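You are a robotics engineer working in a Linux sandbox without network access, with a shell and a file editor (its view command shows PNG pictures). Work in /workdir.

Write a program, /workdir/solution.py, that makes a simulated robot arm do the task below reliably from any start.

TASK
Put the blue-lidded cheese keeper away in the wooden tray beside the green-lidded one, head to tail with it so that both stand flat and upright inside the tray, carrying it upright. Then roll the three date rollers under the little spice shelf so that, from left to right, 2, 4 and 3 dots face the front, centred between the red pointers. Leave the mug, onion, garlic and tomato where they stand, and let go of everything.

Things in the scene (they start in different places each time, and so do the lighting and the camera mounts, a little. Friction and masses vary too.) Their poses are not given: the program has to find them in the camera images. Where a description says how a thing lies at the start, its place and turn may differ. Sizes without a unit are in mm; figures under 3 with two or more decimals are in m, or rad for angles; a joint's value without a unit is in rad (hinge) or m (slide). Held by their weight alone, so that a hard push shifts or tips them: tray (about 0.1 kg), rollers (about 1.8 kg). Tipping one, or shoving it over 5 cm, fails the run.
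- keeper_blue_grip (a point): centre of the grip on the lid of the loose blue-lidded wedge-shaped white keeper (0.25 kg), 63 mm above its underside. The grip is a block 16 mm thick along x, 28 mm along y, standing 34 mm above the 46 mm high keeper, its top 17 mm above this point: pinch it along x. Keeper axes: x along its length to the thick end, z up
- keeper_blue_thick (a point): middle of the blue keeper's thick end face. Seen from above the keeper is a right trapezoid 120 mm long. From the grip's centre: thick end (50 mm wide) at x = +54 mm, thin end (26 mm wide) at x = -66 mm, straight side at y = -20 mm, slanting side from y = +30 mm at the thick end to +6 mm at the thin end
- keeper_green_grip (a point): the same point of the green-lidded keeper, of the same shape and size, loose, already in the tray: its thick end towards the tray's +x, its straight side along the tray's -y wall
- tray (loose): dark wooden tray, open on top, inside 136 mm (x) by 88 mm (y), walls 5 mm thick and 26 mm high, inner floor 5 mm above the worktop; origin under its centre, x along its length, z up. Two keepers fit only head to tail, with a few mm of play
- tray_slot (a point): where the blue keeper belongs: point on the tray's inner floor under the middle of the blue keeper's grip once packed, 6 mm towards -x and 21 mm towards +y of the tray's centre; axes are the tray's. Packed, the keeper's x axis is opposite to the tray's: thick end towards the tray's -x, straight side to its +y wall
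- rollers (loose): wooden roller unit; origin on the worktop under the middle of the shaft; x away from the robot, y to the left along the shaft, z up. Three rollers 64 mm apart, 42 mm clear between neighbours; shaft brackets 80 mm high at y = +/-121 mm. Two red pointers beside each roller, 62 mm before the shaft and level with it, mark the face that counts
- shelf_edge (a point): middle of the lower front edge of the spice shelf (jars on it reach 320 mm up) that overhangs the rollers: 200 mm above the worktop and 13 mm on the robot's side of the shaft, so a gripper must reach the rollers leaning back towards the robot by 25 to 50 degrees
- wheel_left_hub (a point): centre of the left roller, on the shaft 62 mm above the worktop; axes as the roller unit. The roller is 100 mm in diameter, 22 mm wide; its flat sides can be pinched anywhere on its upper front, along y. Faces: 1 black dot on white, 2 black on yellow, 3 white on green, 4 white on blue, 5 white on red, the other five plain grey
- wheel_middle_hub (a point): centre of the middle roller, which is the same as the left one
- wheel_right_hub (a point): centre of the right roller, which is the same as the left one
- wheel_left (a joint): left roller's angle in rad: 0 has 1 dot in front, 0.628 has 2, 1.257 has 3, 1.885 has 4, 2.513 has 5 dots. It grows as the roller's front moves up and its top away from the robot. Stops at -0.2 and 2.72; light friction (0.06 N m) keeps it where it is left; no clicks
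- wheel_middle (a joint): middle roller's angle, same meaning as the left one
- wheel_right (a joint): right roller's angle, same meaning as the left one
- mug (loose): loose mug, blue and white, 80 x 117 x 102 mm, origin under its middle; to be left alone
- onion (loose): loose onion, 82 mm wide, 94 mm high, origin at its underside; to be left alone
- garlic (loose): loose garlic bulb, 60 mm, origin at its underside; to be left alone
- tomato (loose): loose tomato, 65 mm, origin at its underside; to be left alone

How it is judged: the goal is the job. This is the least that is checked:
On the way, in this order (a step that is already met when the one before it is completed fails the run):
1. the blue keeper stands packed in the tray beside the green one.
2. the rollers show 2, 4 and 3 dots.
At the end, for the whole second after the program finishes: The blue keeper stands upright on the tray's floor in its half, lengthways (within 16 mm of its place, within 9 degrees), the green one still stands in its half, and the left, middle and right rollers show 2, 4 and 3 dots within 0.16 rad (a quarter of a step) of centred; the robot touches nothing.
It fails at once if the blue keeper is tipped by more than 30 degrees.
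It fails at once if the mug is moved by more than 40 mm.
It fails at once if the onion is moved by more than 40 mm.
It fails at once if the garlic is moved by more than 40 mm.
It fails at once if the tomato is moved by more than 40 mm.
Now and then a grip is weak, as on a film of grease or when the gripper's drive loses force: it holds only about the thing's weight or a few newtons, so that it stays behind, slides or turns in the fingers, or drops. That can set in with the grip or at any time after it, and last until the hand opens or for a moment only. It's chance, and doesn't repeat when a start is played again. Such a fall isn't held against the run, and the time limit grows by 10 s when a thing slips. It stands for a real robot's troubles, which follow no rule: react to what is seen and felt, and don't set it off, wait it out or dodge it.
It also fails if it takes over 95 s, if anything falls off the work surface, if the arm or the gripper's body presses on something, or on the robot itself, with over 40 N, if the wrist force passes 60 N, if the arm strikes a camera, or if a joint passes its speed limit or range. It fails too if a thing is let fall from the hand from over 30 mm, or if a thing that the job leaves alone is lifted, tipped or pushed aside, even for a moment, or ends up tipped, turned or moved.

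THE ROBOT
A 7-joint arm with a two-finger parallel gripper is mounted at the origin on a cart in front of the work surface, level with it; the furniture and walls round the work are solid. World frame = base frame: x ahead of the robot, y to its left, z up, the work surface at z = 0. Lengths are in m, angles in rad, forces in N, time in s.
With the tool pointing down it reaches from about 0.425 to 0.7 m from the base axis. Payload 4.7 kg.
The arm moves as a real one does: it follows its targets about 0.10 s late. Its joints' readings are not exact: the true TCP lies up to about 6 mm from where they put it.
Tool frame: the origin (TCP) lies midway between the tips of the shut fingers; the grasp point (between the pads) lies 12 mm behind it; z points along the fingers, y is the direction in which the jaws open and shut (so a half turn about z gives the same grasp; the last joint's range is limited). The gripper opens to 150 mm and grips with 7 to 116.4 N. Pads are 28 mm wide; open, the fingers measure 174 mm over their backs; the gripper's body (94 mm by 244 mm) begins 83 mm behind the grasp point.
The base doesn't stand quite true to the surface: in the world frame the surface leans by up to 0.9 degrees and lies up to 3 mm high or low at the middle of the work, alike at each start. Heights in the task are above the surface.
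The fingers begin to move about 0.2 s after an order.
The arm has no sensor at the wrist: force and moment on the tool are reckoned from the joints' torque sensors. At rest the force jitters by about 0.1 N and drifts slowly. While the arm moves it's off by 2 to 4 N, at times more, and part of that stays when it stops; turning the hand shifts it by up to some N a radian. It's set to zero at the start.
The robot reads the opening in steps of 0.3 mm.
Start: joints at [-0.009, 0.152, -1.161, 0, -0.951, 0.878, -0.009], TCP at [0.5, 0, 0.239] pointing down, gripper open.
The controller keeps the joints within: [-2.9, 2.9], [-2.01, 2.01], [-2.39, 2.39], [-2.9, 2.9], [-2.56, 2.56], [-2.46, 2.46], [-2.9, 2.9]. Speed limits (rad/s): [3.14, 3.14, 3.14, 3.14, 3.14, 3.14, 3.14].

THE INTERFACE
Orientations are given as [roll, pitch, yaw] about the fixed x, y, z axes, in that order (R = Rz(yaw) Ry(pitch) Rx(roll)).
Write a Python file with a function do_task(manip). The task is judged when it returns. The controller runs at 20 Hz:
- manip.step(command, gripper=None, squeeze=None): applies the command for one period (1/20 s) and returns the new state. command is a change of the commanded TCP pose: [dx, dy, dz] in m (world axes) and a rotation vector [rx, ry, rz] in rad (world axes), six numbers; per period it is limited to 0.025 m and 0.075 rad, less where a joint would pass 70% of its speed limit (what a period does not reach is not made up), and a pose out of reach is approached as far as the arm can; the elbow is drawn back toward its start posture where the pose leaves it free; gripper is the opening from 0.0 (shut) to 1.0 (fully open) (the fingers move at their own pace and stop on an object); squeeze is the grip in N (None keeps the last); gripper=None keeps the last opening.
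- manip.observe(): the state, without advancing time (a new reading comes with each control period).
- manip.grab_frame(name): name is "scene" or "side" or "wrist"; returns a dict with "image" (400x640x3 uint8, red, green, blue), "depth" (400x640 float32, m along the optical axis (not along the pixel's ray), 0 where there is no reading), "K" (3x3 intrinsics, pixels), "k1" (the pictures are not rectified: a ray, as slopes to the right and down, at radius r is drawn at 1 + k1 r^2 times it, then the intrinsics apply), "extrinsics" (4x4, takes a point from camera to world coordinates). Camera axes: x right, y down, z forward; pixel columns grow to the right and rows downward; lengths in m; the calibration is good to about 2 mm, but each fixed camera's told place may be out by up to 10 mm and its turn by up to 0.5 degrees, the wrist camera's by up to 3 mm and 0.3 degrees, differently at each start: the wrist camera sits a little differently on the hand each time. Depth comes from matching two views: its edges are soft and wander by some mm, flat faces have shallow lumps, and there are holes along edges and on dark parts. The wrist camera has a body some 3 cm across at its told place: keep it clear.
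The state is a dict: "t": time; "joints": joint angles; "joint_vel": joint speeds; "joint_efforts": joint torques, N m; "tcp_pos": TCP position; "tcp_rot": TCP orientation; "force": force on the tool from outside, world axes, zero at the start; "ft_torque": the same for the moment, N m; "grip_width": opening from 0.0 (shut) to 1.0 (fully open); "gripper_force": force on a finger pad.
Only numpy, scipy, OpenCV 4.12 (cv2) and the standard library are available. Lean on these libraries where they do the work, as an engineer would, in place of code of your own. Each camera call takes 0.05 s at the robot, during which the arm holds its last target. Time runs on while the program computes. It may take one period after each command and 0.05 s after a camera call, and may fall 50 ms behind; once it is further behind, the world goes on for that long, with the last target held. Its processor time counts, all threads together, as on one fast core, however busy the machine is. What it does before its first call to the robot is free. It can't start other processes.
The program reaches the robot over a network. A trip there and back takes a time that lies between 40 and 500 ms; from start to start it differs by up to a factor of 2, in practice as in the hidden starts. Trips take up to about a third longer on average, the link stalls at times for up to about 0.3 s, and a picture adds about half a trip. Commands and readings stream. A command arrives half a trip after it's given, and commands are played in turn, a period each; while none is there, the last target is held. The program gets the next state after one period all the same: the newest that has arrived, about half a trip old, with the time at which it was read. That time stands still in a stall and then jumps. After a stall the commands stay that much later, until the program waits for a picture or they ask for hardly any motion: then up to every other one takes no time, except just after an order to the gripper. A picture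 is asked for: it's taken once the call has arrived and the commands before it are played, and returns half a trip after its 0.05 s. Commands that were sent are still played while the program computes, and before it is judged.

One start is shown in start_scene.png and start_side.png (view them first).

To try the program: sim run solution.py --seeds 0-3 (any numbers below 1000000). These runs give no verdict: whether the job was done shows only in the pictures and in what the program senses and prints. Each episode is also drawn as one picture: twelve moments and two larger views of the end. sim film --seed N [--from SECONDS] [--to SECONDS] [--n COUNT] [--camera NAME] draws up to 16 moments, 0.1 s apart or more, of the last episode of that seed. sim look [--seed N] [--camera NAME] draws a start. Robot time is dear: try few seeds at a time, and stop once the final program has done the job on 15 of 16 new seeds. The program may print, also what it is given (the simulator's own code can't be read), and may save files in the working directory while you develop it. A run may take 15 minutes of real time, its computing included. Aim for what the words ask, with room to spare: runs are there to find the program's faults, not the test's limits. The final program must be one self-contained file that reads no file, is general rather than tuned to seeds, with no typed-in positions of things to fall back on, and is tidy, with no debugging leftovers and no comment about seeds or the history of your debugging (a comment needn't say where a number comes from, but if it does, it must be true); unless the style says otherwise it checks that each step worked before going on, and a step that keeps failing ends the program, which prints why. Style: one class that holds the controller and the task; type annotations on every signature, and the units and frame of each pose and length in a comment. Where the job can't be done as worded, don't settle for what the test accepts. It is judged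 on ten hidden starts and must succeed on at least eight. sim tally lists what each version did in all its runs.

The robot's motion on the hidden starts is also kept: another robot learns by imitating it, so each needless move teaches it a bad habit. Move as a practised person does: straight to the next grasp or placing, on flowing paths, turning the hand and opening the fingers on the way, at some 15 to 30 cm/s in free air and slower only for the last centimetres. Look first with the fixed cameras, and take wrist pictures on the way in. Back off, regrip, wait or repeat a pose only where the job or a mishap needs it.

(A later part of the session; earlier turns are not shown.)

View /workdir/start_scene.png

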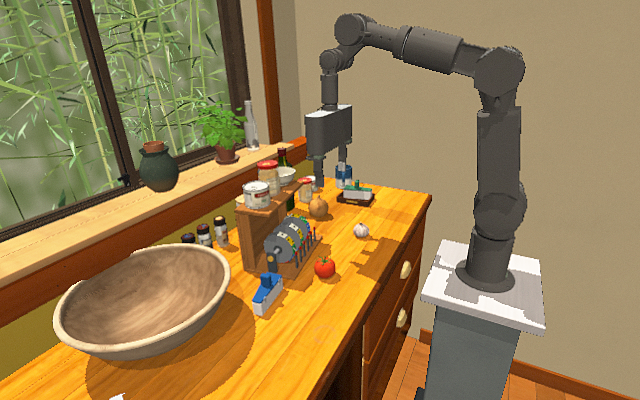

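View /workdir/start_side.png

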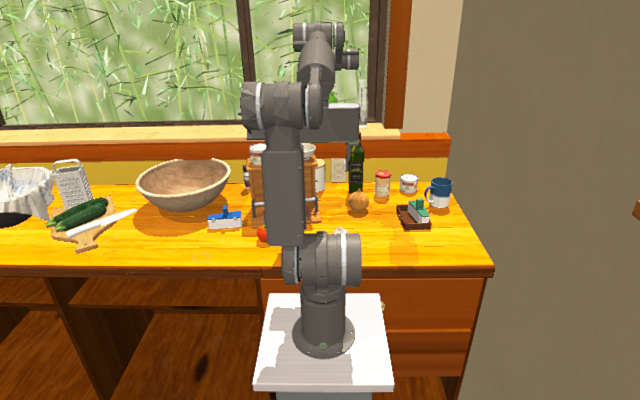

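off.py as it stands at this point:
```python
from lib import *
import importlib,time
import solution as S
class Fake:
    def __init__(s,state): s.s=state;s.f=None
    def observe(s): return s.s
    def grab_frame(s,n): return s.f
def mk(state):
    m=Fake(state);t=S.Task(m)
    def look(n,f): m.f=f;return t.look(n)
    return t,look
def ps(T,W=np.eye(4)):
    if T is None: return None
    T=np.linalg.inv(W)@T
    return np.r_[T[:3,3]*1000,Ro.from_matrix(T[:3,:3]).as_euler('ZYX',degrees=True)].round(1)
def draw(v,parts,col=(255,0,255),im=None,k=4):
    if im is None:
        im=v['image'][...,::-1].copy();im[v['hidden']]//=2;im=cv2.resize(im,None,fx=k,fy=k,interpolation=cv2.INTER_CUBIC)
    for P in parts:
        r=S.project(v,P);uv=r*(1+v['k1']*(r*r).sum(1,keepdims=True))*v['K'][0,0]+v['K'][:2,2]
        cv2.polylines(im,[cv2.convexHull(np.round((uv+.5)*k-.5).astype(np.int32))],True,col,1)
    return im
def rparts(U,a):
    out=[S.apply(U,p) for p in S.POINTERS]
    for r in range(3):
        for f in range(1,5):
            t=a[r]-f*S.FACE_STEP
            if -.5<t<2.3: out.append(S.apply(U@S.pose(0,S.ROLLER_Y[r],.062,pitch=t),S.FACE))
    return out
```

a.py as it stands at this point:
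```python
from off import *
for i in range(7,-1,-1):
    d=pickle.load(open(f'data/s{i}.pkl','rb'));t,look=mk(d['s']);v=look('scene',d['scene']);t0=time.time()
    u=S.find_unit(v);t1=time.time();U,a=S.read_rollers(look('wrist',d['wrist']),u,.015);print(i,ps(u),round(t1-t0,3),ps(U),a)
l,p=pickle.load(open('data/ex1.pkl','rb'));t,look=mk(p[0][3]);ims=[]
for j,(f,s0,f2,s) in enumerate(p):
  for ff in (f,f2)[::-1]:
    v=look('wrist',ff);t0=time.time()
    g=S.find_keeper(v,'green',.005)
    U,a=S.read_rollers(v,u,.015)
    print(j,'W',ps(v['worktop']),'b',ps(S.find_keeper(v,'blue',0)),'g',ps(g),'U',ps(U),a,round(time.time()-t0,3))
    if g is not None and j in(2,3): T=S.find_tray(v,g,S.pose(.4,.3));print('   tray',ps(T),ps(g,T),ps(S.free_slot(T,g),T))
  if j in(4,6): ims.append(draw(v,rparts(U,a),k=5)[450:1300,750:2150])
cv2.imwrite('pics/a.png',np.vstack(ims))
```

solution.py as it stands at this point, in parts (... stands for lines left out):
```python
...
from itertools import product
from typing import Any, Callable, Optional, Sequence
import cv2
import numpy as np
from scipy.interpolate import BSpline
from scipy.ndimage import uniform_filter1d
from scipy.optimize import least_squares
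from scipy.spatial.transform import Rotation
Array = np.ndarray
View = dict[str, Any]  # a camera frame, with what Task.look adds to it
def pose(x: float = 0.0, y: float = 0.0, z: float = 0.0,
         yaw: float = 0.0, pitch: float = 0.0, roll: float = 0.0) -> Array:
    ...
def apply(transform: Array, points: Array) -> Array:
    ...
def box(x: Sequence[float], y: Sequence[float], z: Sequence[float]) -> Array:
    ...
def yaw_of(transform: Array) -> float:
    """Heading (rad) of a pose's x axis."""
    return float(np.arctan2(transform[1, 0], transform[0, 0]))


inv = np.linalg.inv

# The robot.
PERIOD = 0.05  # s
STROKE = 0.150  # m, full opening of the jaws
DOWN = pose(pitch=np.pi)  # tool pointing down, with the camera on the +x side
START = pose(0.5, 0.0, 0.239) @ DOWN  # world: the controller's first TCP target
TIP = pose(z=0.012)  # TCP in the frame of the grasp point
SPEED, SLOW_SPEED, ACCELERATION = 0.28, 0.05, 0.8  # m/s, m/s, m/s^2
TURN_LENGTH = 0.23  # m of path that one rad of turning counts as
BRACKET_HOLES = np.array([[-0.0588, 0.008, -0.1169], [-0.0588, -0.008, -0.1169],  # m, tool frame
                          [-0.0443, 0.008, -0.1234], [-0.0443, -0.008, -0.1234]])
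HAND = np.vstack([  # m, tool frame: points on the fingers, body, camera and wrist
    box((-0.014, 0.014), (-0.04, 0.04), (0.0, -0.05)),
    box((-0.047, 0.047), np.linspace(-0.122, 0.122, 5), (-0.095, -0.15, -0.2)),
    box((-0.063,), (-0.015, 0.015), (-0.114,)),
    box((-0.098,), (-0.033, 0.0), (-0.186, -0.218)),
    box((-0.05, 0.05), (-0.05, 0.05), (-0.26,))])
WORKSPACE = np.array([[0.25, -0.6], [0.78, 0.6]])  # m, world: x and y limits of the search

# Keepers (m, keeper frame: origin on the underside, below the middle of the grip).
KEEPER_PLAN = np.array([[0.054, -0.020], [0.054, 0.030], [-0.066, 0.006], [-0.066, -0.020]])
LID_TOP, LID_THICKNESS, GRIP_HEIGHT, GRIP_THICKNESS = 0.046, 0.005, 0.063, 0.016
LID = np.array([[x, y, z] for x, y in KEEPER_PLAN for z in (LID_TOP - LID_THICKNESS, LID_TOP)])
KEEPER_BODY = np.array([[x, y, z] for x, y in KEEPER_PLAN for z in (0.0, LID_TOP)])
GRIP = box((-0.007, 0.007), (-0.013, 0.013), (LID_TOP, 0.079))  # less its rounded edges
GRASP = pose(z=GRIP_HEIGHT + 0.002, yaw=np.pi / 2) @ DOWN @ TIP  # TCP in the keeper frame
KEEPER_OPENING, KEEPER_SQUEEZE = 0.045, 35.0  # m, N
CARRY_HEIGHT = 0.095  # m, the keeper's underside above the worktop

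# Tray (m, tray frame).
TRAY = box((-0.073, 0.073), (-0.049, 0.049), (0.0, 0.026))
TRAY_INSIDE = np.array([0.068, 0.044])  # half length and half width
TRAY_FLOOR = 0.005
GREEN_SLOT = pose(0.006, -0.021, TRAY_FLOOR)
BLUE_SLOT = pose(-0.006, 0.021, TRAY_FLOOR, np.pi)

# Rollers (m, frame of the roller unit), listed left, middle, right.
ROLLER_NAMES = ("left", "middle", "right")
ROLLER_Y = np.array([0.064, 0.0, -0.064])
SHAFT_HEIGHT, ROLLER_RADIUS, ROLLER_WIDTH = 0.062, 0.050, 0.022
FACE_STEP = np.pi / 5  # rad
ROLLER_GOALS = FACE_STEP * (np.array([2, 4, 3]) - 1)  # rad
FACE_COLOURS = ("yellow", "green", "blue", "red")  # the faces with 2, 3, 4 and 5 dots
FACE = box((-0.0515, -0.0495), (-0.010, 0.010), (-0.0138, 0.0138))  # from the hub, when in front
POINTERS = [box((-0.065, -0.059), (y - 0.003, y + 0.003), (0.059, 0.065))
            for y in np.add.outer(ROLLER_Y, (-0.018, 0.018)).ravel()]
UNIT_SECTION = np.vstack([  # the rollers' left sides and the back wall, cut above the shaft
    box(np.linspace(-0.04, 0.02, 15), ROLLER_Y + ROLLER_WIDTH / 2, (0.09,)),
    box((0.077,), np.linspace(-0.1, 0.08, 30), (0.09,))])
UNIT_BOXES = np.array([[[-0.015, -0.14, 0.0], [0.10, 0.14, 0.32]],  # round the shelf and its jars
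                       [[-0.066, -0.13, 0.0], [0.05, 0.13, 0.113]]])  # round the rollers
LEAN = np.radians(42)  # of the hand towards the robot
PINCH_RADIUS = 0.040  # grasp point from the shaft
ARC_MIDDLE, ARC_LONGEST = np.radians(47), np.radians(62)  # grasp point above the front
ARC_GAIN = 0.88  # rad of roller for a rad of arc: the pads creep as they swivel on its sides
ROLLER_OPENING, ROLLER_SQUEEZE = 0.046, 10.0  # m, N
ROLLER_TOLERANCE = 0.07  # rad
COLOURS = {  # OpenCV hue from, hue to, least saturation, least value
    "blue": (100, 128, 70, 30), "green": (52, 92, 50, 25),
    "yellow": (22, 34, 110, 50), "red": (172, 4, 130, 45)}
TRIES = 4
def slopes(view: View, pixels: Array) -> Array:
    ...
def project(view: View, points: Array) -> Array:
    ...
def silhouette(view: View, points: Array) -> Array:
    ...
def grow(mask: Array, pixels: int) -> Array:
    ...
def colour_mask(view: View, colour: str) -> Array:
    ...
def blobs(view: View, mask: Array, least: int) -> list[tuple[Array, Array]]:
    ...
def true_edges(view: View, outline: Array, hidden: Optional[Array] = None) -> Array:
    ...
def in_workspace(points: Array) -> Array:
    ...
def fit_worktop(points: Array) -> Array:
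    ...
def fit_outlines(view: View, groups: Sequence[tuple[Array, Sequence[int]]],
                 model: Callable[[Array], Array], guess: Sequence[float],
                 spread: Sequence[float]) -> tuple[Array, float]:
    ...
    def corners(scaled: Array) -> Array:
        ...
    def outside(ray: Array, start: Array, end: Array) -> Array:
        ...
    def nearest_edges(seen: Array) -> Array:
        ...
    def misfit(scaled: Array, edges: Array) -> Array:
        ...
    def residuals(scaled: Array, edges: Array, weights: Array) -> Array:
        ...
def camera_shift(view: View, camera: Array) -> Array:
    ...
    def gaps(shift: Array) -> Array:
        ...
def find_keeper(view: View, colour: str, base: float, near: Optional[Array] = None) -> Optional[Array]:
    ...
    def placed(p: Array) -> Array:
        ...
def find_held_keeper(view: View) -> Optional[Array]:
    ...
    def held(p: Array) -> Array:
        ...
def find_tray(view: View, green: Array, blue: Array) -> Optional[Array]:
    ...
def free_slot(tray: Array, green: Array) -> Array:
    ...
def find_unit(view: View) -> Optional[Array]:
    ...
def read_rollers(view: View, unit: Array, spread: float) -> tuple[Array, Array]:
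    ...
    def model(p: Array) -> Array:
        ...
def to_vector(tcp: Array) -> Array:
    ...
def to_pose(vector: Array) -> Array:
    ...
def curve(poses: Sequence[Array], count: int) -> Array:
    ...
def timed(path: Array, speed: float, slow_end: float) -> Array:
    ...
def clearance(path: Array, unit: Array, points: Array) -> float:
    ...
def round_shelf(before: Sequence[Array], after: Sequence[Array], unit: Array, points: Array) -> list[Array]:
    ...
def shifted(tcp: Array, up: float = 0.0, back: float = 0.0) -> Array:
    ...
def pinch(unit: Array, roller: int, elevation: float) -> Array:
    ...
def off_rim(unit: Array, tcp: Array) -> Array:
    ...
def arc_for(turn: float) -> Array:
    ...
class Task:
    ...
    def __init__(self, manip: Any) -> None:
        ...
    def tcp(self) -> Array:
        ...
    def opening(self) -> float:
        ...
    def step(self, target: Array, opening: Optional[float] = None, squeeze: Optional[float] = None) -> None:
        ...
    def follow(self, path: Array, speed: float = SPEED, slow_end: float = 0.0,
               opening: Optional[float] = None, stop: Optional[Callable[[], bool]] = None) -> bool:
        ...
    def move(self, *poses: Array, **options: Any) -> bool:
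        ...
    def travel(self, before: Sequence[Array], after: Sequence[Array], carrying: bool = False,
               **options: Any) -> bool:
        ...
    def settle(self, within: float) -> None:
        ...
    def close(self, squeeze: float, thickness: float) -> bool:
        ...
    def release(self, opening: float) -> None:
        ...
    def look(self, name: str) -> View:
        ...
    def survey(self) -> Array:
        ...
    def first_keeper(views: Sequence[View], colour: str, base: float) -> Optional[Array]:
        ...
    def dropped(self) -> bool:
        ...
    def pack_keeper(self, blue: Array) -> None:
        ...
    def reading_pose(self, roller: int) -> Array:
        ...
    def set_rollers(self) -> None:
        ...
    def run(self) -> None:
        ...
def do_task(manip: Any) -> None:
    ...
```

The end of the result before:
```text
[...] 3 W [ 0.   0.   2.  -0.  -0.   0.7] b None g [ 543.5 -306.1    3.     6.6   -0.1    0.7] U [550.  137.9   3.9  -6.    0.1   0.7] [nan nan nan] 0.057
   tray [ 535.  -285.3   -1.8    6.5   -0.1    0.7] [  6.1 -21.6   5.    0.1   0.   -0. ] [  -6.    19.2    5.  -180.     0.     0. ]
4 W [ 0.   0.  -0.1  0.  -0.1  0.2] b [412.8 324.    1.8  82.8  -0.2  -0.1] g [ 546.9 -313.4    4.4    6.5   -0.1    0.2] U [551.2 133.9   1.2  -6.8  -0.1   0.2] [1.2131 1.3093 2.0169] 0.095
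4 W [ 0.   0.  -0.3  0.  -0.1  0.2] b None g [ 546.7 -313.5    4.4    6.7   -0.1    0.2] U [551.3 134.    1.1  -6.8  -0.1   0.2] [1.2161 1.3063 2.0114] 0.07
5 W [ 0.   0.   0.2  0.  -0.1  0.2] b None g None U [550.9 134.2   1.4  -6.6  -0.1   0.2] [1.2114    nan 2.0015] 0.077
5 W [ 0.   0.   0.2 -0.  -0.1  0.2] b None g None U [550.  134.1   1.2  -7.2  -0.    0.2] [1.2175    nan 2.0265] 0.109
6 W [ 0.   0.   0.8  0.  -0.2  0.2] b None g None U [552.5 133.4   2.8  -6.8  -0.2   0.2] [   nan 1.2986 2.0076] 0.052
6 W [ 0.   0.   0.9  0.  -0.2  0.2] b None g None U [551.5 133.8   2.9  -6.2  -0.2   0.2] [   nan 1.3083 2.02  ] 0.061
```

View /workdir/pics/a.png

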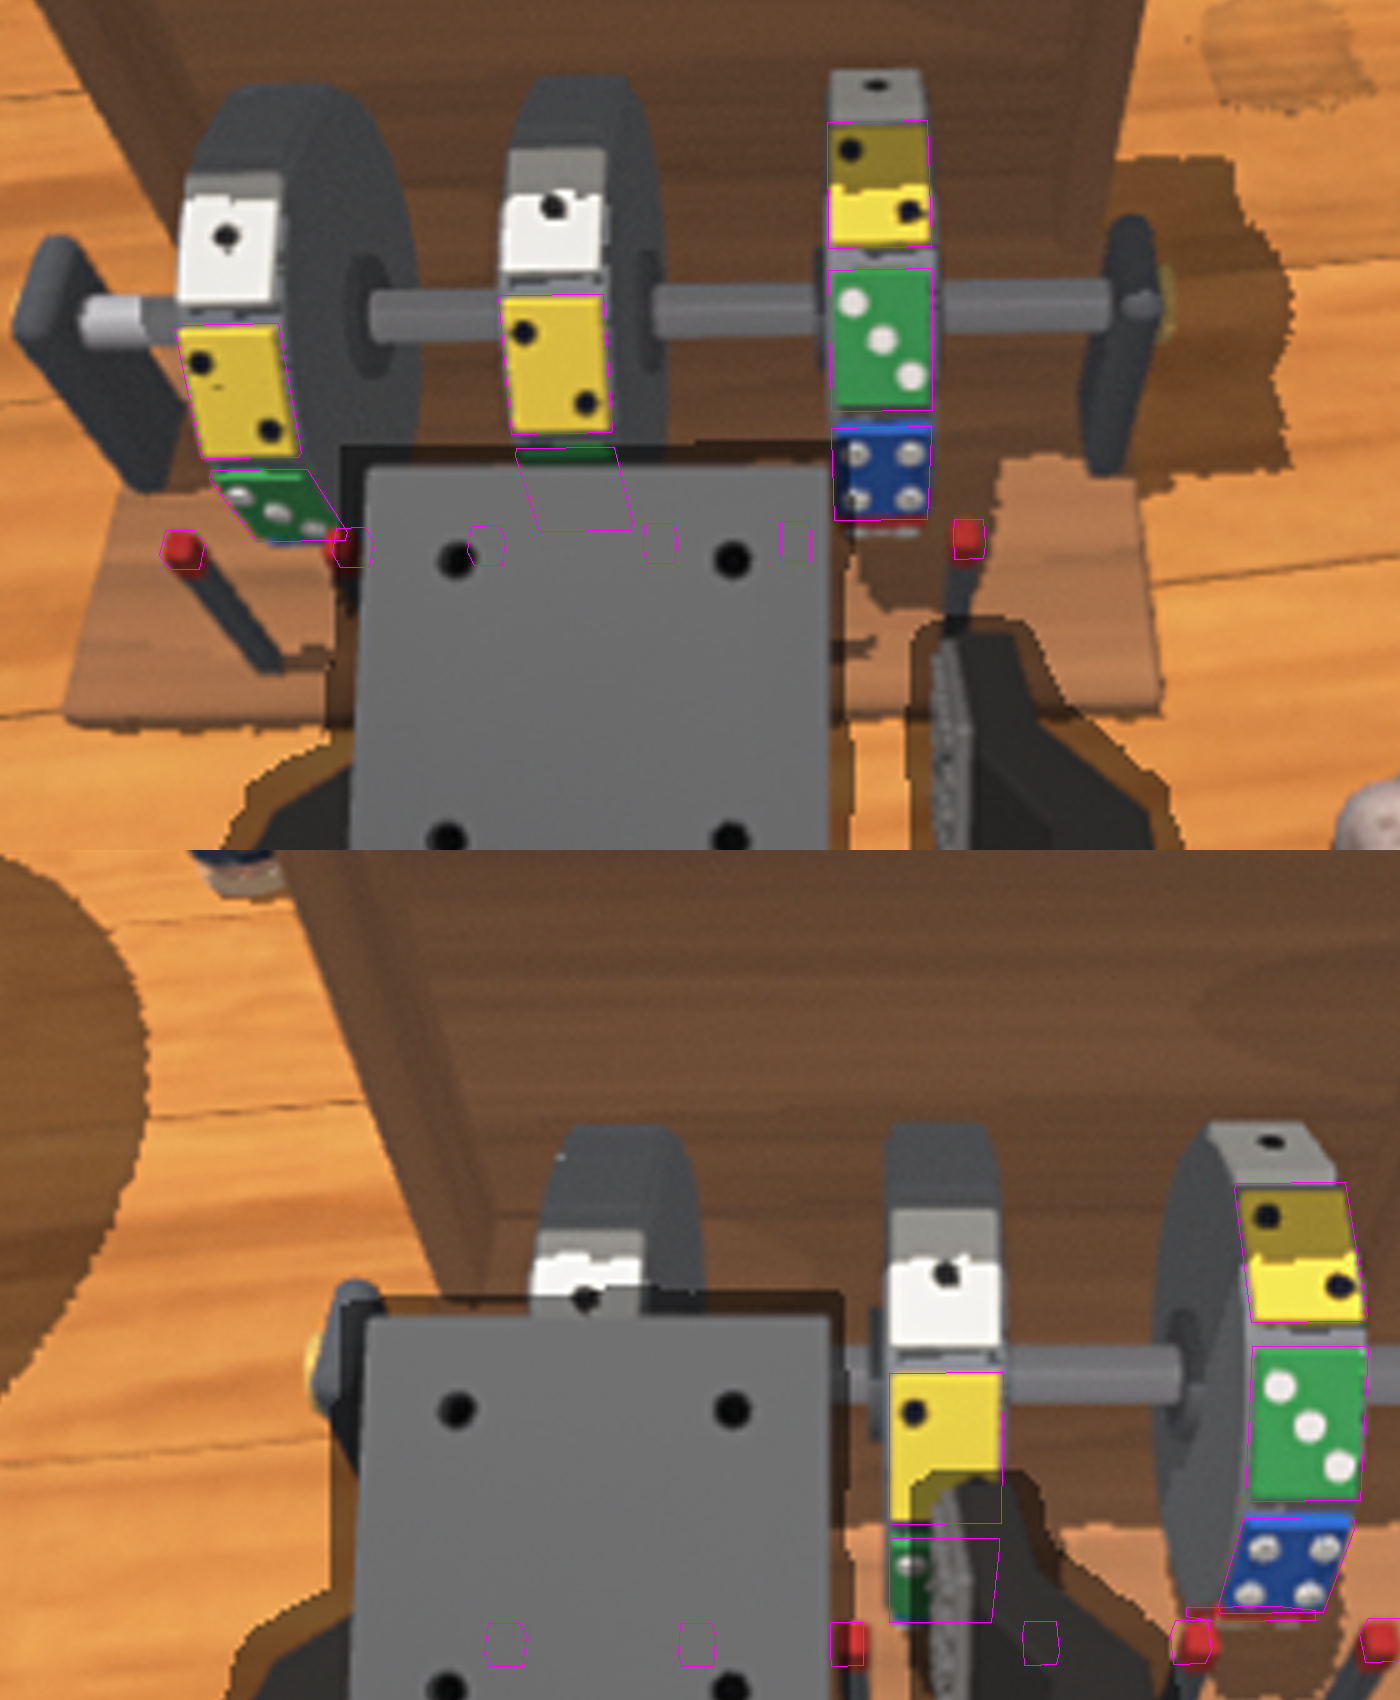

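```bash
cd /workdir; python3 - <<'E'
s=open('solution.py').read()
s=s.replace("box((0.077,)","box((0.084,)").replace("(-0.018, 0.018)","(-0.017, 0.017)").replace("box((-0.065, -0.059), (y - 0.003, y + 0.003)","box((-0.0645, -0.0595), (y - 0.0025, y + 0.0025)")
open('solution.py','w').write(s)
E
cat > tail.py <<'E'

import pickle as _pk, os as _os, traceback as _tb
class _Rec:
    def __init__(s,m): s.m=m;s.log=[];s.frames=[];s.task=None
    def observe(s): return s.m.observe()
    def step(s,c,gripper=None,squeeze=None):
        st=s.m.step(c,gripper=gripper,squeeze=squeeze);s.log.append((np.array(c),gripper,squeeze,st));return st
    def grab_frame(s,n):
        f=s.m.grab_frame(n);s.frames.append((n,len(s.log),s.m.observe(),f));return f
_do=do_task
def do_task(manip):
    np.set_printoptions(precision=4,suppress=True,linewidth=160)
    r=_Rec(manip)
    try: _do(r)
    except Exception: print(_tb.format_exc())
    i=0
    while True:
        try: fh=open(f'data/r{i}.pkl','xb');break
        except FileExistsError: i+=1
    _pk.dump((r.log,r.frames),fh);fh.close();print('rec',i,'t',manip.observe()['t'])
E
cat > go.sh <<'E'
cat solution.py tail.py > dev.py; sim run dev.py --seeds $1
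E
sh go.sh 0-1
```

```text
seed 0: stopped at 8.94 s: the force at the wrist passed 60 N (8.94 s, 0.12 s of it while the program computed)
  peaks (forces smoothed over 0.04 s; joint_speed as a share of its limit): {'wrist_N': 60.65, 'joint_speed': 0.29}
  printed:
    True 0.01574019738596959
    True
seed 1: ran (5.49 s, 0.17 s of it while the program computed)
  peaks (forces smoothed over 0.04 s; joint_speed as a share of its limit): {'wrist_N': 6.51, 'joint_speed': 0.23}
  printed:
    True 0.01574019738596959
    Stopped: there is no free way past the shelf
    rec 0 t 4.1167
seed 0 drawn, picture: /workdir/pics/film_11_0.png
seed 1 drawn, picture: /workdir/pics/film_11_1.png
2 run
```

View /workdir/pics/film_11_0.png

```bash
cd /workdir; sim film --seed 0 --from 7.4 --to 8.9 --n 9 --camera wrist
```

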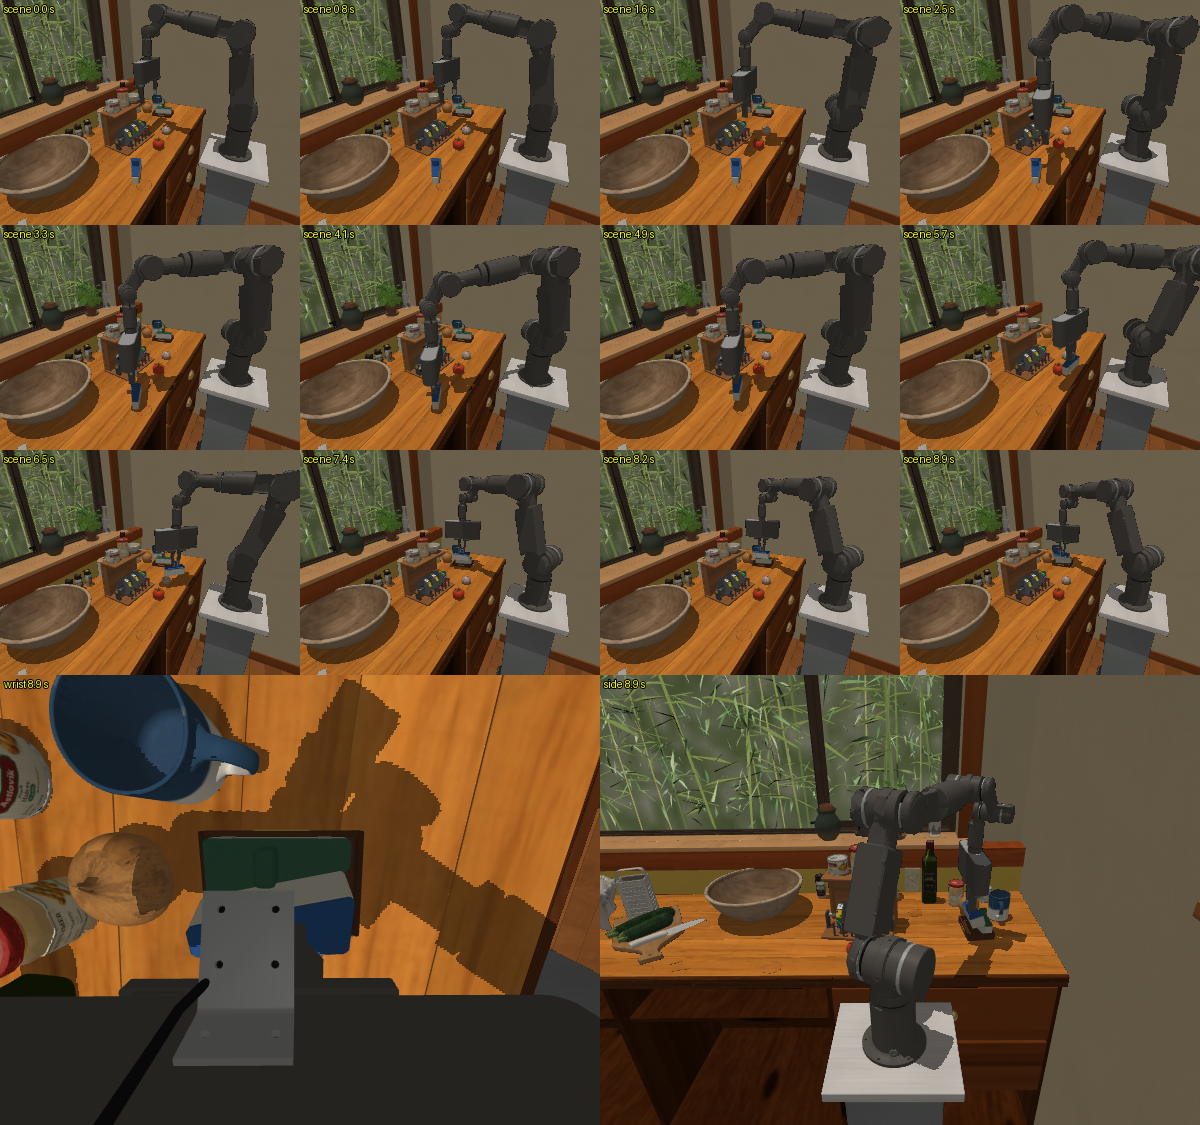

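```text
picture: /workdir/pics/part_0_0.png
```

View /workdir/pics/part_0_0.png

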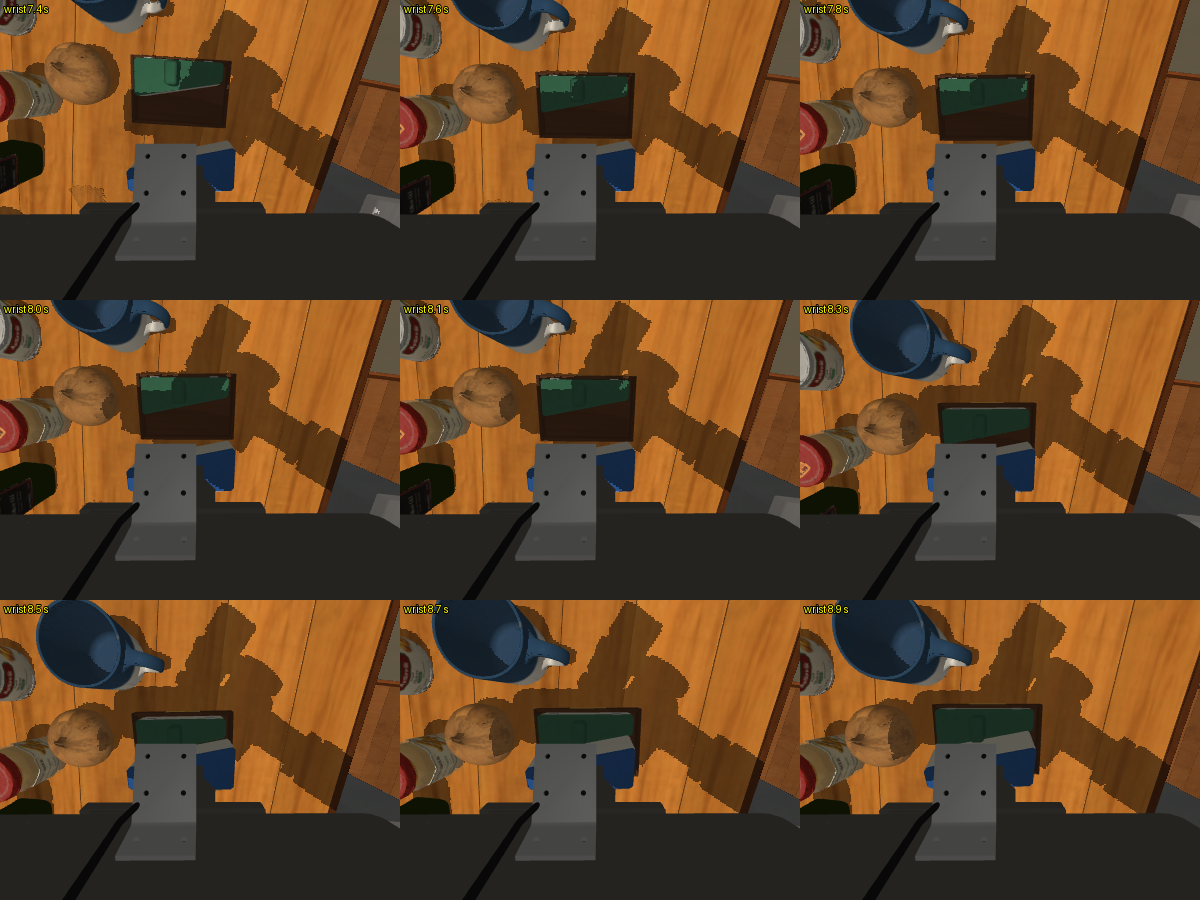

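```bash
cd /workdir; cat > tail.py <<'E'

import pickle as _pk, os as _os, traceback as _tb
class _Rec:
    def __init__(s,m):
        s.m=m;i=0
        while True:
            try: s.fh=open(f'data/r{i}.pkl','xb',buffering=0);break
            except FileExistsError: i+=1
        print('rec',i);s.n=0
    def observe(s): return s.m.observe()
    def step(s,c,gripper=None,squeeze=None):
        st=s.m.step(c,gripper=gripper,squeeze=squeeze);_pk.dump(('step',np.array(c),gripper,squeeze,st),s.fh);return st
    def grab_frame(s,n):
        f=s.m.grab_frame(n);_pk.dump(('frame',n,s.m.observe(),f),s.fh);s.n+=1
        if s.n==int(_STOP): raise RuntimeError('dev stop')
        return f
_do=do_task
def do_task(manip):
    np.set_printoptions(precision=4,suppress=True,linewidth=160)
    r=_Rec(manip)
    try: _do(r)
    except Exception: print(_tb.format_exc())
E
cat > go.sh <<'E'
(cat solution.py tail.py; echo "_STOP=${2:-0}") > dev.py; sim run dev.py --seeds $1
E
cat >> off.py <<'E'
def load(i):
    ev=[];fh=open(f'data/r{i}.pkl','rb')
    while True:
        try: ev.append(pickle.load(fh))
        except Exception: break
    return ev
def views(i):
    ev=load(i);fr=[e for e in ev if e[0]=='frame'];m=Fake(fr[0][2]);t=S.Task(m);out=[]
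    for e in fr: m.s=e[2];m.f=e[3];v=t.look(e[1]);v['t']=e[2]['t'];v['name']=e[1];out.append(v)
    return t,out,ev
E
rm data/r*.pkl; sh go.sh 0 5; cat > a.py <<'E'
from off import *
t,V,ev=views(0);v=V[4]
print(t.camera_shift,ps(t.camera))
b=S.find_keeper(V[3],'blue',0);print(ps(b))
h=S.find_held_keeper(v);print('held',ps(S.GRASP@h))
g=S.find_keeper(v,'green',.005);T=S.find_tray(v,g,v['tcp']@h);print(ps(g),ps(T),ps(S.free_slot(T,g),T))
e=v['tcp']@S.inv(S.GRASP);P=S.apply(S.inv(e),v['points'])
print((P[200:256:4,335:376:4,2]*1000).round(0));print((P[200:256:4,355,1]*1000).round(0))
im=draw(v,[S.apply(e,S.LID),S.apply(T,S.TRAY),S.apply(g,S.LID)]);draw(v,[S.apply(v['tcp']@h,S.LID)],(0,255,255),im)
im2=draw(V[3],[S.apply(b,S.LID),S.apply(b,S.GRIP)])
cv2.imwrite('pics/a.png',np.vstack([im[300:1100,700:1700],im2[450:850,700:1700]]))
E
OMP_NUM_THREADS=1 python3 a.py
```

View /workdir/pics/a.png

```text
seed 0: ran (9.13 s, 0.25 s of it while the program computed)
  peaks (forces smoothed over 0.04 s; joint_speed as a share of its limit): {'wrist_N': 5.7, 'joint_speed': 0.29}
  printed:
    rec 0
    True 0.01574019738596959
    True
    Stopped: dev stop
seed 0 drawn, picture: /workdir/pics/film_12_0.png
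1 run
[-0.0018  0.0016  0.0008] [ -82.   -16.7 -201.9  -89.9    0.1  -14.8]
[384.2 362.1   3.7 -65.9   0.5   0. ]
held [-0.6  0.8  1.6  0.   0.   0.2]
[ 543.6 -306.4    2.7    6.6   -0.1    0.7] [ 534.9 -285.5   -2.     6.6   -0.1    0.7] [  -6.    19.1    5.  -180.     0.     0. ]
[[ 47.  49.  47.  48.  48.  49.  48.  47.  47. 254.   7.]
 [ 48.  48.  48.  48.  47.  47.  48.  47.  47.  48. 254.]
 [ 48.  47.  47.  47.  49.  48.  49.  46.  48.  48. 254.]
 [ 49.  48.  47.  47.  47.  47.  48.  48.  47.  48.  -6.]
 [ 48.  48.  46.  48.  47.  48.  47.  47.  49.  48. 254.]
 [ 46.  48.  48.  47.  47.  46.  48.  48.  48.  47. -67.]
 [ 48.  47.  47.  47.  48.  47.  48.  47.  47.  47. -45.]
 [ 46.  47.  48.  47.  48.  47.  47.  46.  47.  47. -39.]
 [ 48.  48.  48.  49.  47.  48.  48.  47.  48.  47. -59.]
 [ 47.  48.  47.  47.  47.  47.  47.  47.  48.  42. -79.]
 [ 48.  48.  48.  47.  47.  48.  47.  48.  47.  40. -81.]
 [ 85.  49.  47.  47.  48.  47.  48.  47.  47.  45. -78.]
 [105. 103.  50.  47.  49.  47.  47.  48.  47.  44. -80.]
 [110. 110.  96.  47.  47.  48.  46.  47.  48. 254. -78.]]
[ 24.  21.  18.  15.  12.   8.   5.   2.  -0.  -4.  -7. -10. -14. -16.]
```

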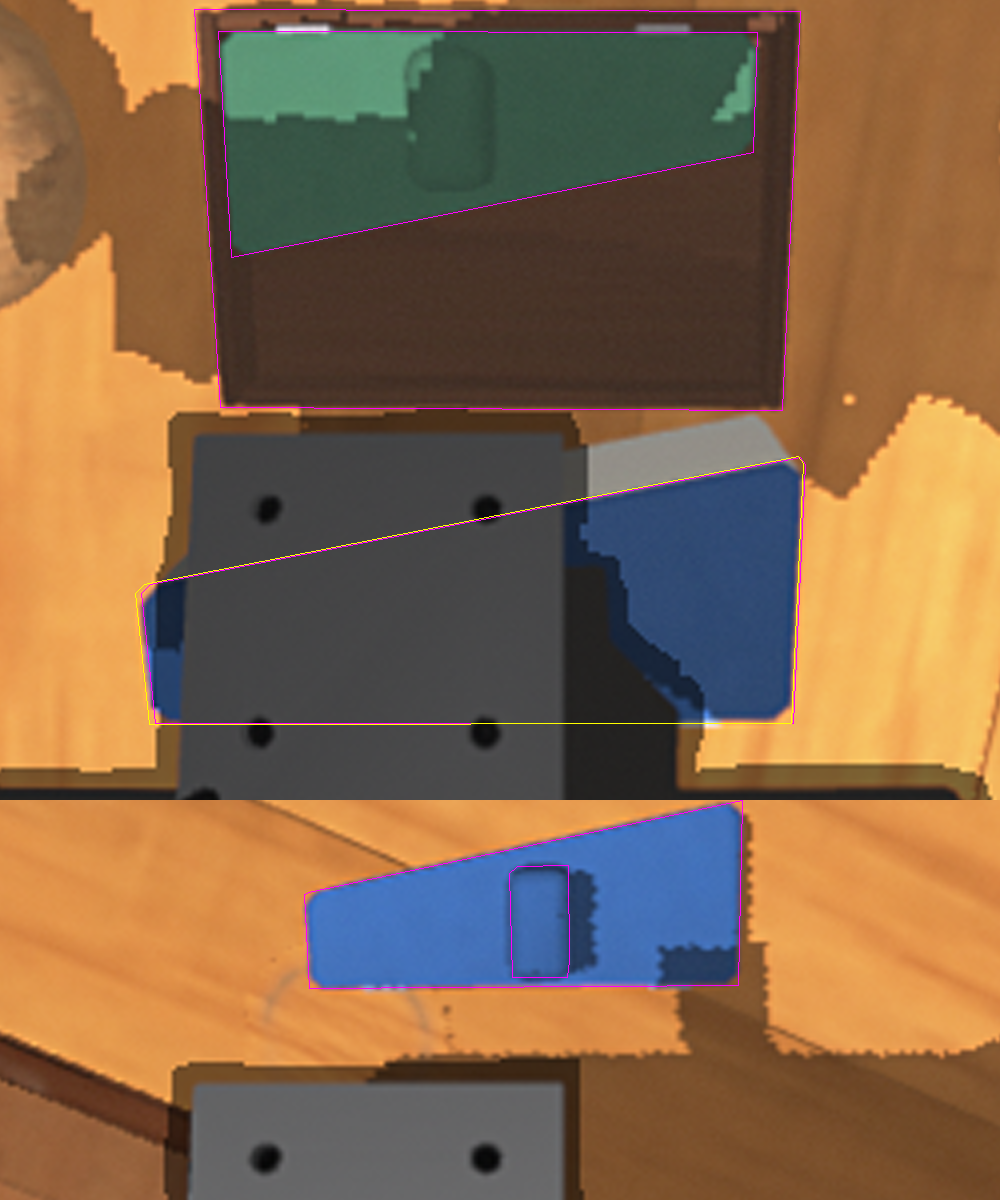

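```bash
cd /workdir; cat >> off.py <<'E'
def trace(i,t0=0,t1=99,every=1):
    p=S.START[:3,3].copy();R=Ro.from_matrix(S.START[:3,:3]);k=0
    for e in load(i):
        if e[0]=='step':
            p=p+e[1][:3];R=Ro.from_rotvec(e[1][3:])*R;s=e[4];k+=1
            if t0<=s['t']<=t1 and (k%every==0 or e[2] is not None): print('%5.2f'%s['t'],(p*1000).round(1),((s['tcp_pos']-p)*1000).round(1),np.degrees((Ro.from_euler('xyz',s['tcp_rot'])*R.inv()).as_rotvec()).round(1),'F',s['force'].round(1),'w %.1f g %.1f'%(s['grip_width']*150,s['gripper_force']),'' if e[2] is None else e[2])
        elif t0<=e[2]['t']<=t1: print('frame',e[1],e[2]['t'],((e[2]['tcp_pos']-p)*1000).round(1))
E
python3 -c "
from off import *
trace(0,3,99)
ev=load(0)
for e in ev:
  if e[0]=='frame': print(e[1],e[2]['t'])
"
```

```text
 3.00 [358.1 351.9 159.1] [-17.2  -4.8  21.1] [0.1 0.  0. ] F [-4.5  0.   0.5] w 45.0 g 0.0 
 3.04 [365.  354.3 149.1] [-20.7  -5.9  26.9] [ 0.2  0.  -0. ] F [-4.3  1.   1. ] w 45.0 g 0.0 
 3.10 [371.8 356.7 138.8] [-21.6  -6.   29.3] [ 0.3  0.  -0. ] F [-3.8  0.5  0.8] w 45.0 g 0.0 
 3.14 [377.4 358.7 129.1] [-22.3  -6.2  32. ] [ 0.3  0.1 -0.1] F [-4.6 -1.4  0.4] w 45.0 g 0.0 
 3.20 [381.5 360.1 120.8] [-19.   -4.8  29. ] [ 0.3  0.1 -0.1] F [-4.6 -0.2  0.3] w 45.0 g 0.0 
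 3.24 [383.9 361.  113.7] [-16.1  -3.7  27.6] [ 0.2  0.2 -0.1] F [-3.7 -0.   0.5] w 45.0 g 0.0 
 3.30 [384.5 361.3 107.1] [-9.9 -1.3 23.2] [ 0.2  0.2 -0.1] F [-4.6  0.6 -1.4] w 45.0 g 0.0 
 3.35 [384.5 361.3 100. ] [-4.3  1.1 22.9] [ 0.4  0.  -0.1] F [-4.7  0.  -1.3] w 45.0 g 0.0 
 3.40 [384.5 361.4  91.4] [ 1.2  3.6 25.9] [ 0.7 -0.3 -0.2] F [-5.3  0.4  0.6] w 45.0 g 0.0 
 3.44 [384.4 361.5  82.6] [ 5.   5.2 30. ] [ 0.9 -0.6 -0.3] F [-3.5  2.8  1.6] w 45.0 g 0.0 
 3.50 [384.4 361.5  74.9] [ 5.8  3.3 29.1] [ 0.7 -0.5 -0.3] F [-5.2  1.6  2.2] w 45.0 g 0.0 
 3.55 [384.4 361.6  69.1] [ 5.1  1.2 25.8] [ 0.5 -0.3 -0.4] F [-5.1  1.5  0.1] w 45.0 g 0.0 
 3.58 [384.4 361.6  65. ] [ 4.6  0.2 23.6] [ 0.4 -0.2 -0.4] F [-4.6  1.  -0.4] w 45.0 g 0.0 
 3.64 [384.4 361.6  62.1] [ 3.6 -1.2 16.5] [ 0.2 -0.1 -0.5] F [-4.2 -0.4 -2.4] w 45.0 g 0.0 
 3.70 [384.4 361.7  59.6] [ 2.7 -1.8 11.1] [ 0.1  0.  -0.4] F [-4.3  0.4 -1.9] w 45.0 g 0.0 
 3.74 [384.4 361.7  57.8] [ 2.1 -1.8  8.9] [ 0.1  0.  -0.4] F [-4.7  0.7 -2. ] w 45.0 g 0.0 
 3.78 [384.4 361.7  56.9] [ 1.8 -1.5  6.9] [ 0.   0.  -0.3] F [-4.4  0.1 -1.1] w 45.0 g 0.0 
 3.84 [384.4 361.7  56.7] [ 1.6 -0.9  4.1] [ 0.1 -0.  -0.2] F [-4.3 -0.  -0.6] w 45.0 g 0.0 
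 3.89 [384.4 361.7  56.7] [ 1.3 -0.6  2. ] [ 0.1 -0.  -0.2] F [-4.2 -0.  -0.6] w 45.0 g 0.0 0.0
 3.95 [384.4 361.7  56.7] [ 0.8 -0.4  0.6] [ 0.  -0.  -0.1] F [-4.7  0.2 -0.6] w 45.0 g 0.0 
 4.00 [384.4 361.7  56.7] [ 0.6 -0.2  0.1] [ 0.  -0.  -0.1] F [-4.9  0.4 -0.2] w 45.0 g 0.0 
 4.05 [384.4 361.7  56.7] [0.5 0.1 0. ] [ 0.1 -0.  -0.1] F [-4.7  0.6 -0.1] w 45.0 g 0.0 
 4.10 [384.4 361.7  56.7] [0.5 0.2 0. ] [ 0.1 -0.  -0. ] F [-4.7  0.6  0.1] w 45.0 g 0.0 
 4.15 [384.4 361.7  56.7] [ 0.3  0.3 -0.1] [ 0.1 -0.  -0. ] F [-4.6  0.8  0.1] w 42.4 g 0.0 
 4.20 [384.4 361.7  56.7] [ 0.2  0.3 -0.1] [ 0. -0. -0.] F [-4.6  0.7  0. ] w 34.6 g 0.0 
 4.25 [384.4 361.7  56.7] [ 0.2  0.3 -0.2] [ 0. -0.  0.] F [-4.3  0.7  0. ] w 24.7 g 0.0 
 4.29 [384.4 361.7  56.7] [ 0.2  0.2 -0.2] [ 0. -0.  0.] F [-2.6 -4.3 -2.3] w 16.0 g 9.3 
 4.35 [384.4 361.7  56.7] [ 0.1  0.2 -0.2] [ 0. -0.  0.] F [-4.1  0.2 -0.6] w 15.7 g 35.0 
 4.39 [384.4 361.7  56.7] [ 0.1  0.1 -0.2] [ 0. -0.  0.] F [-4.3  0.4 -0.7] w 15.7 g 35.0 
 4.45 [384.4 361.7  57.2] [ 0.   0.2 -0.8] [ 0. -0.  0.] F [-4.3  0.8 -0.4] w 15.7 g 35.0 
 4.50 [384.4 361.7  58.6] [ 0.1  0.2 -2.1] [ 0. -0.  0.] F [-4.2  0.6 -0.5] w 15.7 g 35.0 
 4.55 [384.3 361.6  61.6] [ 0.1  0.2 -5.1] [ 0. -0.  0.] F [-4.3  0.6 -0.4] w 15.7 g 35.0 
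 4.60 [384.2 361.4  66.4] [ 0.2  0.4 -9.9] [ 0.  -0.   0.1] F [-4.2  0.6 -0.4] w 15.7 g 35.0 
 4.65 [383.9 361.   73.3] [  0.5   0.8 -16.9] [ 0.  -0.   0.2] F [-4.3  0.7 -0.4] w 15.7 g 35.0 
 4.69 [383.1 360.1  82.2] [  1.3   1.7 -25.8] [ 0.  -0.   0.3] F [-4.3  0.8 -0.5] w 15.7 g 35.0 
 4.75 [381.6 358.4  92.9] [  1.1   1.9 -35.4] [-0.2  0.2  0.7] F [-2.9  1.5 -7.1] w 15.7 g 35.0 
 4.79 [379.  355.6 104.4] [  0.9   2.2 -43.1] [-0.5  0.6  1.2] F [-5.1  0.5 -8.4] w 15.7 g 35.0 
 4.84 [375.3 351.7 115.4] [  2.1   3.8 -45.5] [-0.8  0.9  1.8] F [-4.5  0.1 -6.3] w 15.7 g 35.0 
 4.90 [370.5 346.6 124.9] [  6.5   8.5 -41.6] [-0.6  0.7  2.5] F [-4.5  0.8 -5.3] w 15.7 g 35.0 
 4.94 [364.8 340.7 132.8] [ 13.   15.2 -38.7] [-0.2  0.3  3.4] F [-4.6  1.6 -4.6] w 15.7 g 35.0 
 4.99 [358.1 333.7 139.2] [ 19.9  22.5 -32.4] [ 0.3 -0.3  4.2] F [-1.3  3.6 -2.4] w 15.7 g 35.0 
 5.04 [350.2 325.5 144.1] [ 23.9  27.  -26.1] [ 0.4 -0.4  5. ] F [-1.8  1.8 -1.4] w 15.7 g 35.0 
 5.09 [341.3 316.3 147.5] [ 27.   30.9 -19.3] [ 0.3 -0.3  5.8] F [-3.9  1.1 -3.7] w 15.7 g 35.0 
 5.15 [331.7 306.4 149.2] [30.8 34.9 -9.8] [ 0.5 -0.6  6.4] F [-4.   0.8 -0.3] w 15.7 g 35.0 
 5.19 [322.  296.4 149.4] [36.  40.3 -4.3] [ 0.8 -0.9  7.2] F [0.1 3.5 0.2] w 15.7 g 35.0 
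 5.24 [312.8 285.8 149.1] [35.7 41.2  0.5] [ 0.6 -0.7  7.6] F [-1.8  1.7 -1.7] w 15.7 g 35.0 
 5.30 [304.9 274.3 148.7] [31.4 40.3  3.6] [ 0.4 -0.5  7.7] F [-1.1  2.  -2.9] w 15.7 g 35.0 
 5.34 [298.2 262.  148.2] [29.6 43.8  4.9] [ 0.3 -0.4  8.4] F [-2.5  2.4 -2.5] w 15.7 g 35.0 
 5.40 [292.8 249.1 147.8] [23.5 44.5  5.7] [ 0.3 -0.3  8.6] F [-1.5  1.3 -2.9] w 15.7 g 35.0 
 5.45 [288.6 235.7 147.4] [18.  47.3  5.9] [ 0.2 -0.3  9.1] F [-1.5  0.6 -2.2] w 15.7 g 35.0 
 5.50 [285.6 222.1 146.9] [12.8 49.1  6.1] [ 0.2 -0.2  9.6] F [-3.6  3.2 -3.2] w 15.7 g 35.0 
 5.54 [283.5 208.3 146.4] [10.5 51.4  6.2] [ 0.1 -0.1 10.2] F [-0.8 -0.3 -3.3] w 15.7 g 35.0 
 5.60 [282.3 194.3 145.9] [ 6.3 50.4  6.2] [ 0.1 -0.2  9.9] F [-2.   2.6 -2.5] w 15.7 g 35.0 
 5.63 [281.9 180.3 145.5] [ 4.4 55.5  6.5] [ 0.1 -0.2 10.8] F [-2.2  2.6 -3.1] w 15.7 g 35.0 
 5.70 [282.2 166.3 145. ] [ 1.  51.   6.4] [ 0.1 -0.2  9.9] F [-0.3  0.7 -3.7] w 15.7 g 35.0 
 5.74 [283.1 152.4 144.5] [-1.1 53.3  6.4] [ 0.1 -0.2 10.3] F [ 0.3  1.2 -1.8] w 15.7 g 35.0 
 5.80 [284.6 138.5 144. ] [-3.1 50.9  6.4] [ 0.1 -0.3  9.8] F [-0.3  1.9 -3.3] w 15.7 g 35.0 
 5.84 [286.6 124.6 143.6] [-4.9 53.   6.4] [ 0.1 -0.3 10.2] F [ 1.4  1.4 -3. ] w 15.7 g 35.0 
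 5.89 [288.9 110.8 143.1] [-6.4 52.8  6.4] [ 0.1 -0.3 10.1] F [ 2.   0.1 -2.9] w 15.7 g 35.0 
 5.95 [291.7  97.1 142.6] [-7.5 50.2  6.3] [ 0.1 -0.3  9.6] F [ 2.3 -0.2 -3.2] w 15.7 g 35.0 
 6.00 [294.9  83.5 142.1] [-8.6 49.9  6.3] [ 0.  -0.3  9.5] F [ 2.4  1.4 -3.1] w 15.7 g 35.0 
 6.03 [298.6  70.  141.7] [-10.7  54.1   6.5] [ 0.  -0.3 10.3] F [ 2.2  1.1 -3.2] w 15.7 g 35.0 
 6.10 [302.8  56.7 141.2] [-11.3  49.1   6.3] [ 0.  -0.3  9.3] F [ 2.4  1.3 -3.9] w 15.7 g 35.0 
 6.15 [307.7  43.5 140.8] [-12.9  48.5   6.3] [-0.  -0.3  9.1] F [ 3.3  0.2 -2.5] w 15.7 g 35.0 
 6.19 [313.   30.6 140.3] [-15.3  50.1   6.3] [-0.  -0.3  9.3] F [ 3.9 -1.7 -2.7] w 15.7 g 35.0 
 6.25 [318.8  17.9 139.9] [-16.9  47.    6.6] [-0.1 -0.4  8.8] F [ 3.5 -1.3 -2.6] w 15.7 g 35.0 
 6.29 [325.1   5.4 139.5] [-20.6  48.3   6.2] [-0.1 -0.3  9. ] F [ 4.5 -0.8 -0.2] w 15.7 g 35.0 
 6.34 [331.8  -6.9 139.1] [-24.8  47.4   3.7] [-0.1  0.1  8.8] F [ 4.6 -0.7 -4.5] w 15.7 g 35.0 
 6.40 [338.8 -19.  138.7] [-26.9  44.6   2.3] [-0.1  0.3  8.3] F [ 2.5 -2.4 -3.5] w 15.7 g 35.0 
 6.45 [346.2 -30.9 138.2] [-27.   44.2   2.4] [-0.1  0.2  8.1] F [ 4.2 -1.7 -2.6] w 15.7 g 35.0 
 6.50 [353.9 -42.6 137.9] [-27.4  43.7   2.6] [-0.1  0.   8. ] F [ 3.8 -2.9 -2.2] w 15.7 g 35.0 
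 6.55 [361.9 -54.1 137.5] [-28.3  43.1   2.6] [-0.1  0.   7.9] F [ 3.8 -3.  -2.9] w 15.7 g 35.0 
 6.60 [370.2 -65.4 137.1] [-29.4  42.6   2.6] [-0.1  0.1  7.7] F [ 4.4 -3.5 -2.4] w 15.7 g 35.0 
 6.64 [378.7 -76.5 136.7] [-31.6  44.    2.6] [-0.1  0.1  7.9] F [ 4.3 -2.7 -2.6] w 15.7 g 35.0 
 6.69 [387.4 -87.4 136.3] [-32.4  43.5   2.7] [-0.1  0.1  7.8] F [ 5.6 -2.5 -3.3] w 15.7 g 35.0 
 6.74 [396.4 -98.1 136. ] [-33.2  43.    2.7] [-0.2  0.1  7.7] F [ 4.1 -3.4 -2.9] w 15.7 g 35.0 
 6.80 [ 405.5 -108.7  135.6] [-32.5  40.6   2.7] [-0.2  0.1  7.2] F [ 3.5 -3.7 -3.4] w 15.7 g 35.0 
 6.85 [ 414.9 -119.2  135.2] [-33.1  40.2   2.7] [-0.2  0.1  7.1] F [ 5.2 -3.8 -3.7] w 15.7 g 35.0 
 6.90 [ 424.4 -129.4  134.9] [-33.7  39.7   2.7] [-0.2  0.2  7. ] F [ 5.1 -4.4 -0.6] w 15.7 g 35.0 
 6.94 [ 434.1 -139.5  134.6] [-35.7  41.    2.8] [-0.2  0.2  7.2] F [ 5.  -5.  -2.2] w 15.7 g 35.0 
 7.00 [ 443.9 -149.5  134.2] [-34.7  38.9   2.7] [-0.2  0.2  6.7] F [ 4.6 -5.2 -3.8] w 15.7 g 35.0 
 7.05 [ 453.8 -159.3  133.9] [-35.1  38.4   2.8] [-0.2  0.2  6.6] F [ 4.9 -6.1 -2.9] w 15.7 g 35.0 
 7.10 [ 463.9 -169.   133.6] [-35.5  38.    2.8] [-0.2  0.2  6.5] F [ 4.8 -4.8 -2.4] w 15.7 g 35.0 
 7.15 [ 474.1 -178.6  133.2] [-35.9  37.7   2.8] [-0.2  0.2  6.4] F [ 5.2 -6.1 -1.7] w 15.7 g 35.0 
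 7.19 [ 484.2 -187.8  132.9] [-37.7  38.7   2.8] [-0.2  0.2  6.6] F [ 6.1 -5.2 -3.2] w 15.7 g 35.0 
 7.25 [ 493.6 -196.2  132.6] [-35.3  35.8   2.7] [-0.2  0.3  6.1] F [ 6.5 -6.9 -4.7] w 15.7 g 35.0 
 7.28 [ 501.9 -203.5  132.4] [-36.8  36.7   2.8] [-0.2  0.3  6.2] F [ 6.8 -7.  -3.2] w 15.7 g 35.0 
 7.35 [ 508.7 -209.4  132.2] [-30.   30.1   2.5] [-0.2  0.3  5.1] F [ 6.1 -8.2 -3. ] w 15.7 g 35.0 
 7.39 [ 513.7 -213.6  132. ] [-26.5  27.    2.3] [-0.3  0.2  4.6] F [ 6.4 -7.8 -2.8] w 15.7 g 35.0 
 7.44 [ 517.1 -216.5  131.9] [-19.6  21.4   1.9] [-0.4 -0.1  3.8] F [ 6.6 -8.8 -3.9] w 15.7 g 35.0 
 7.50 [ 519.5 -218.5  131.9] [-11.7  14.7   1.8] [-0.5 -0.3  2.8] F [10.  -8.5 -2.5] w 15.7 g 35.0 
 7.55 [ 520.9 -219.7  131.8] [-8.2 10.5  1.6] [-0.5 -0.3  2.2] F [ 8.2 -7.3 -2.6] w 15.7 g 35.0 
 7.60 [ 521.6 -220.3  131.8] [-5.7  6.8  1.3] [-0.5 -0.2  1.6] F [ 8.4 -7.6 -3.4] w 15.7 g 35.0 
 7.65 [ 521.6 -220.4  131.8] [-3.6  3.4  1.1] [-0.4 -0.1  1. ] F [ 7.6 -8.4 -3.2] w 15.7 g 35.0 
frame wrist 7.8083 [-1.3 -1.2  0.5]
scene 0.1083
side 0.25
wrist 0.5833
wrist 2.575
wrist 7.8083
```

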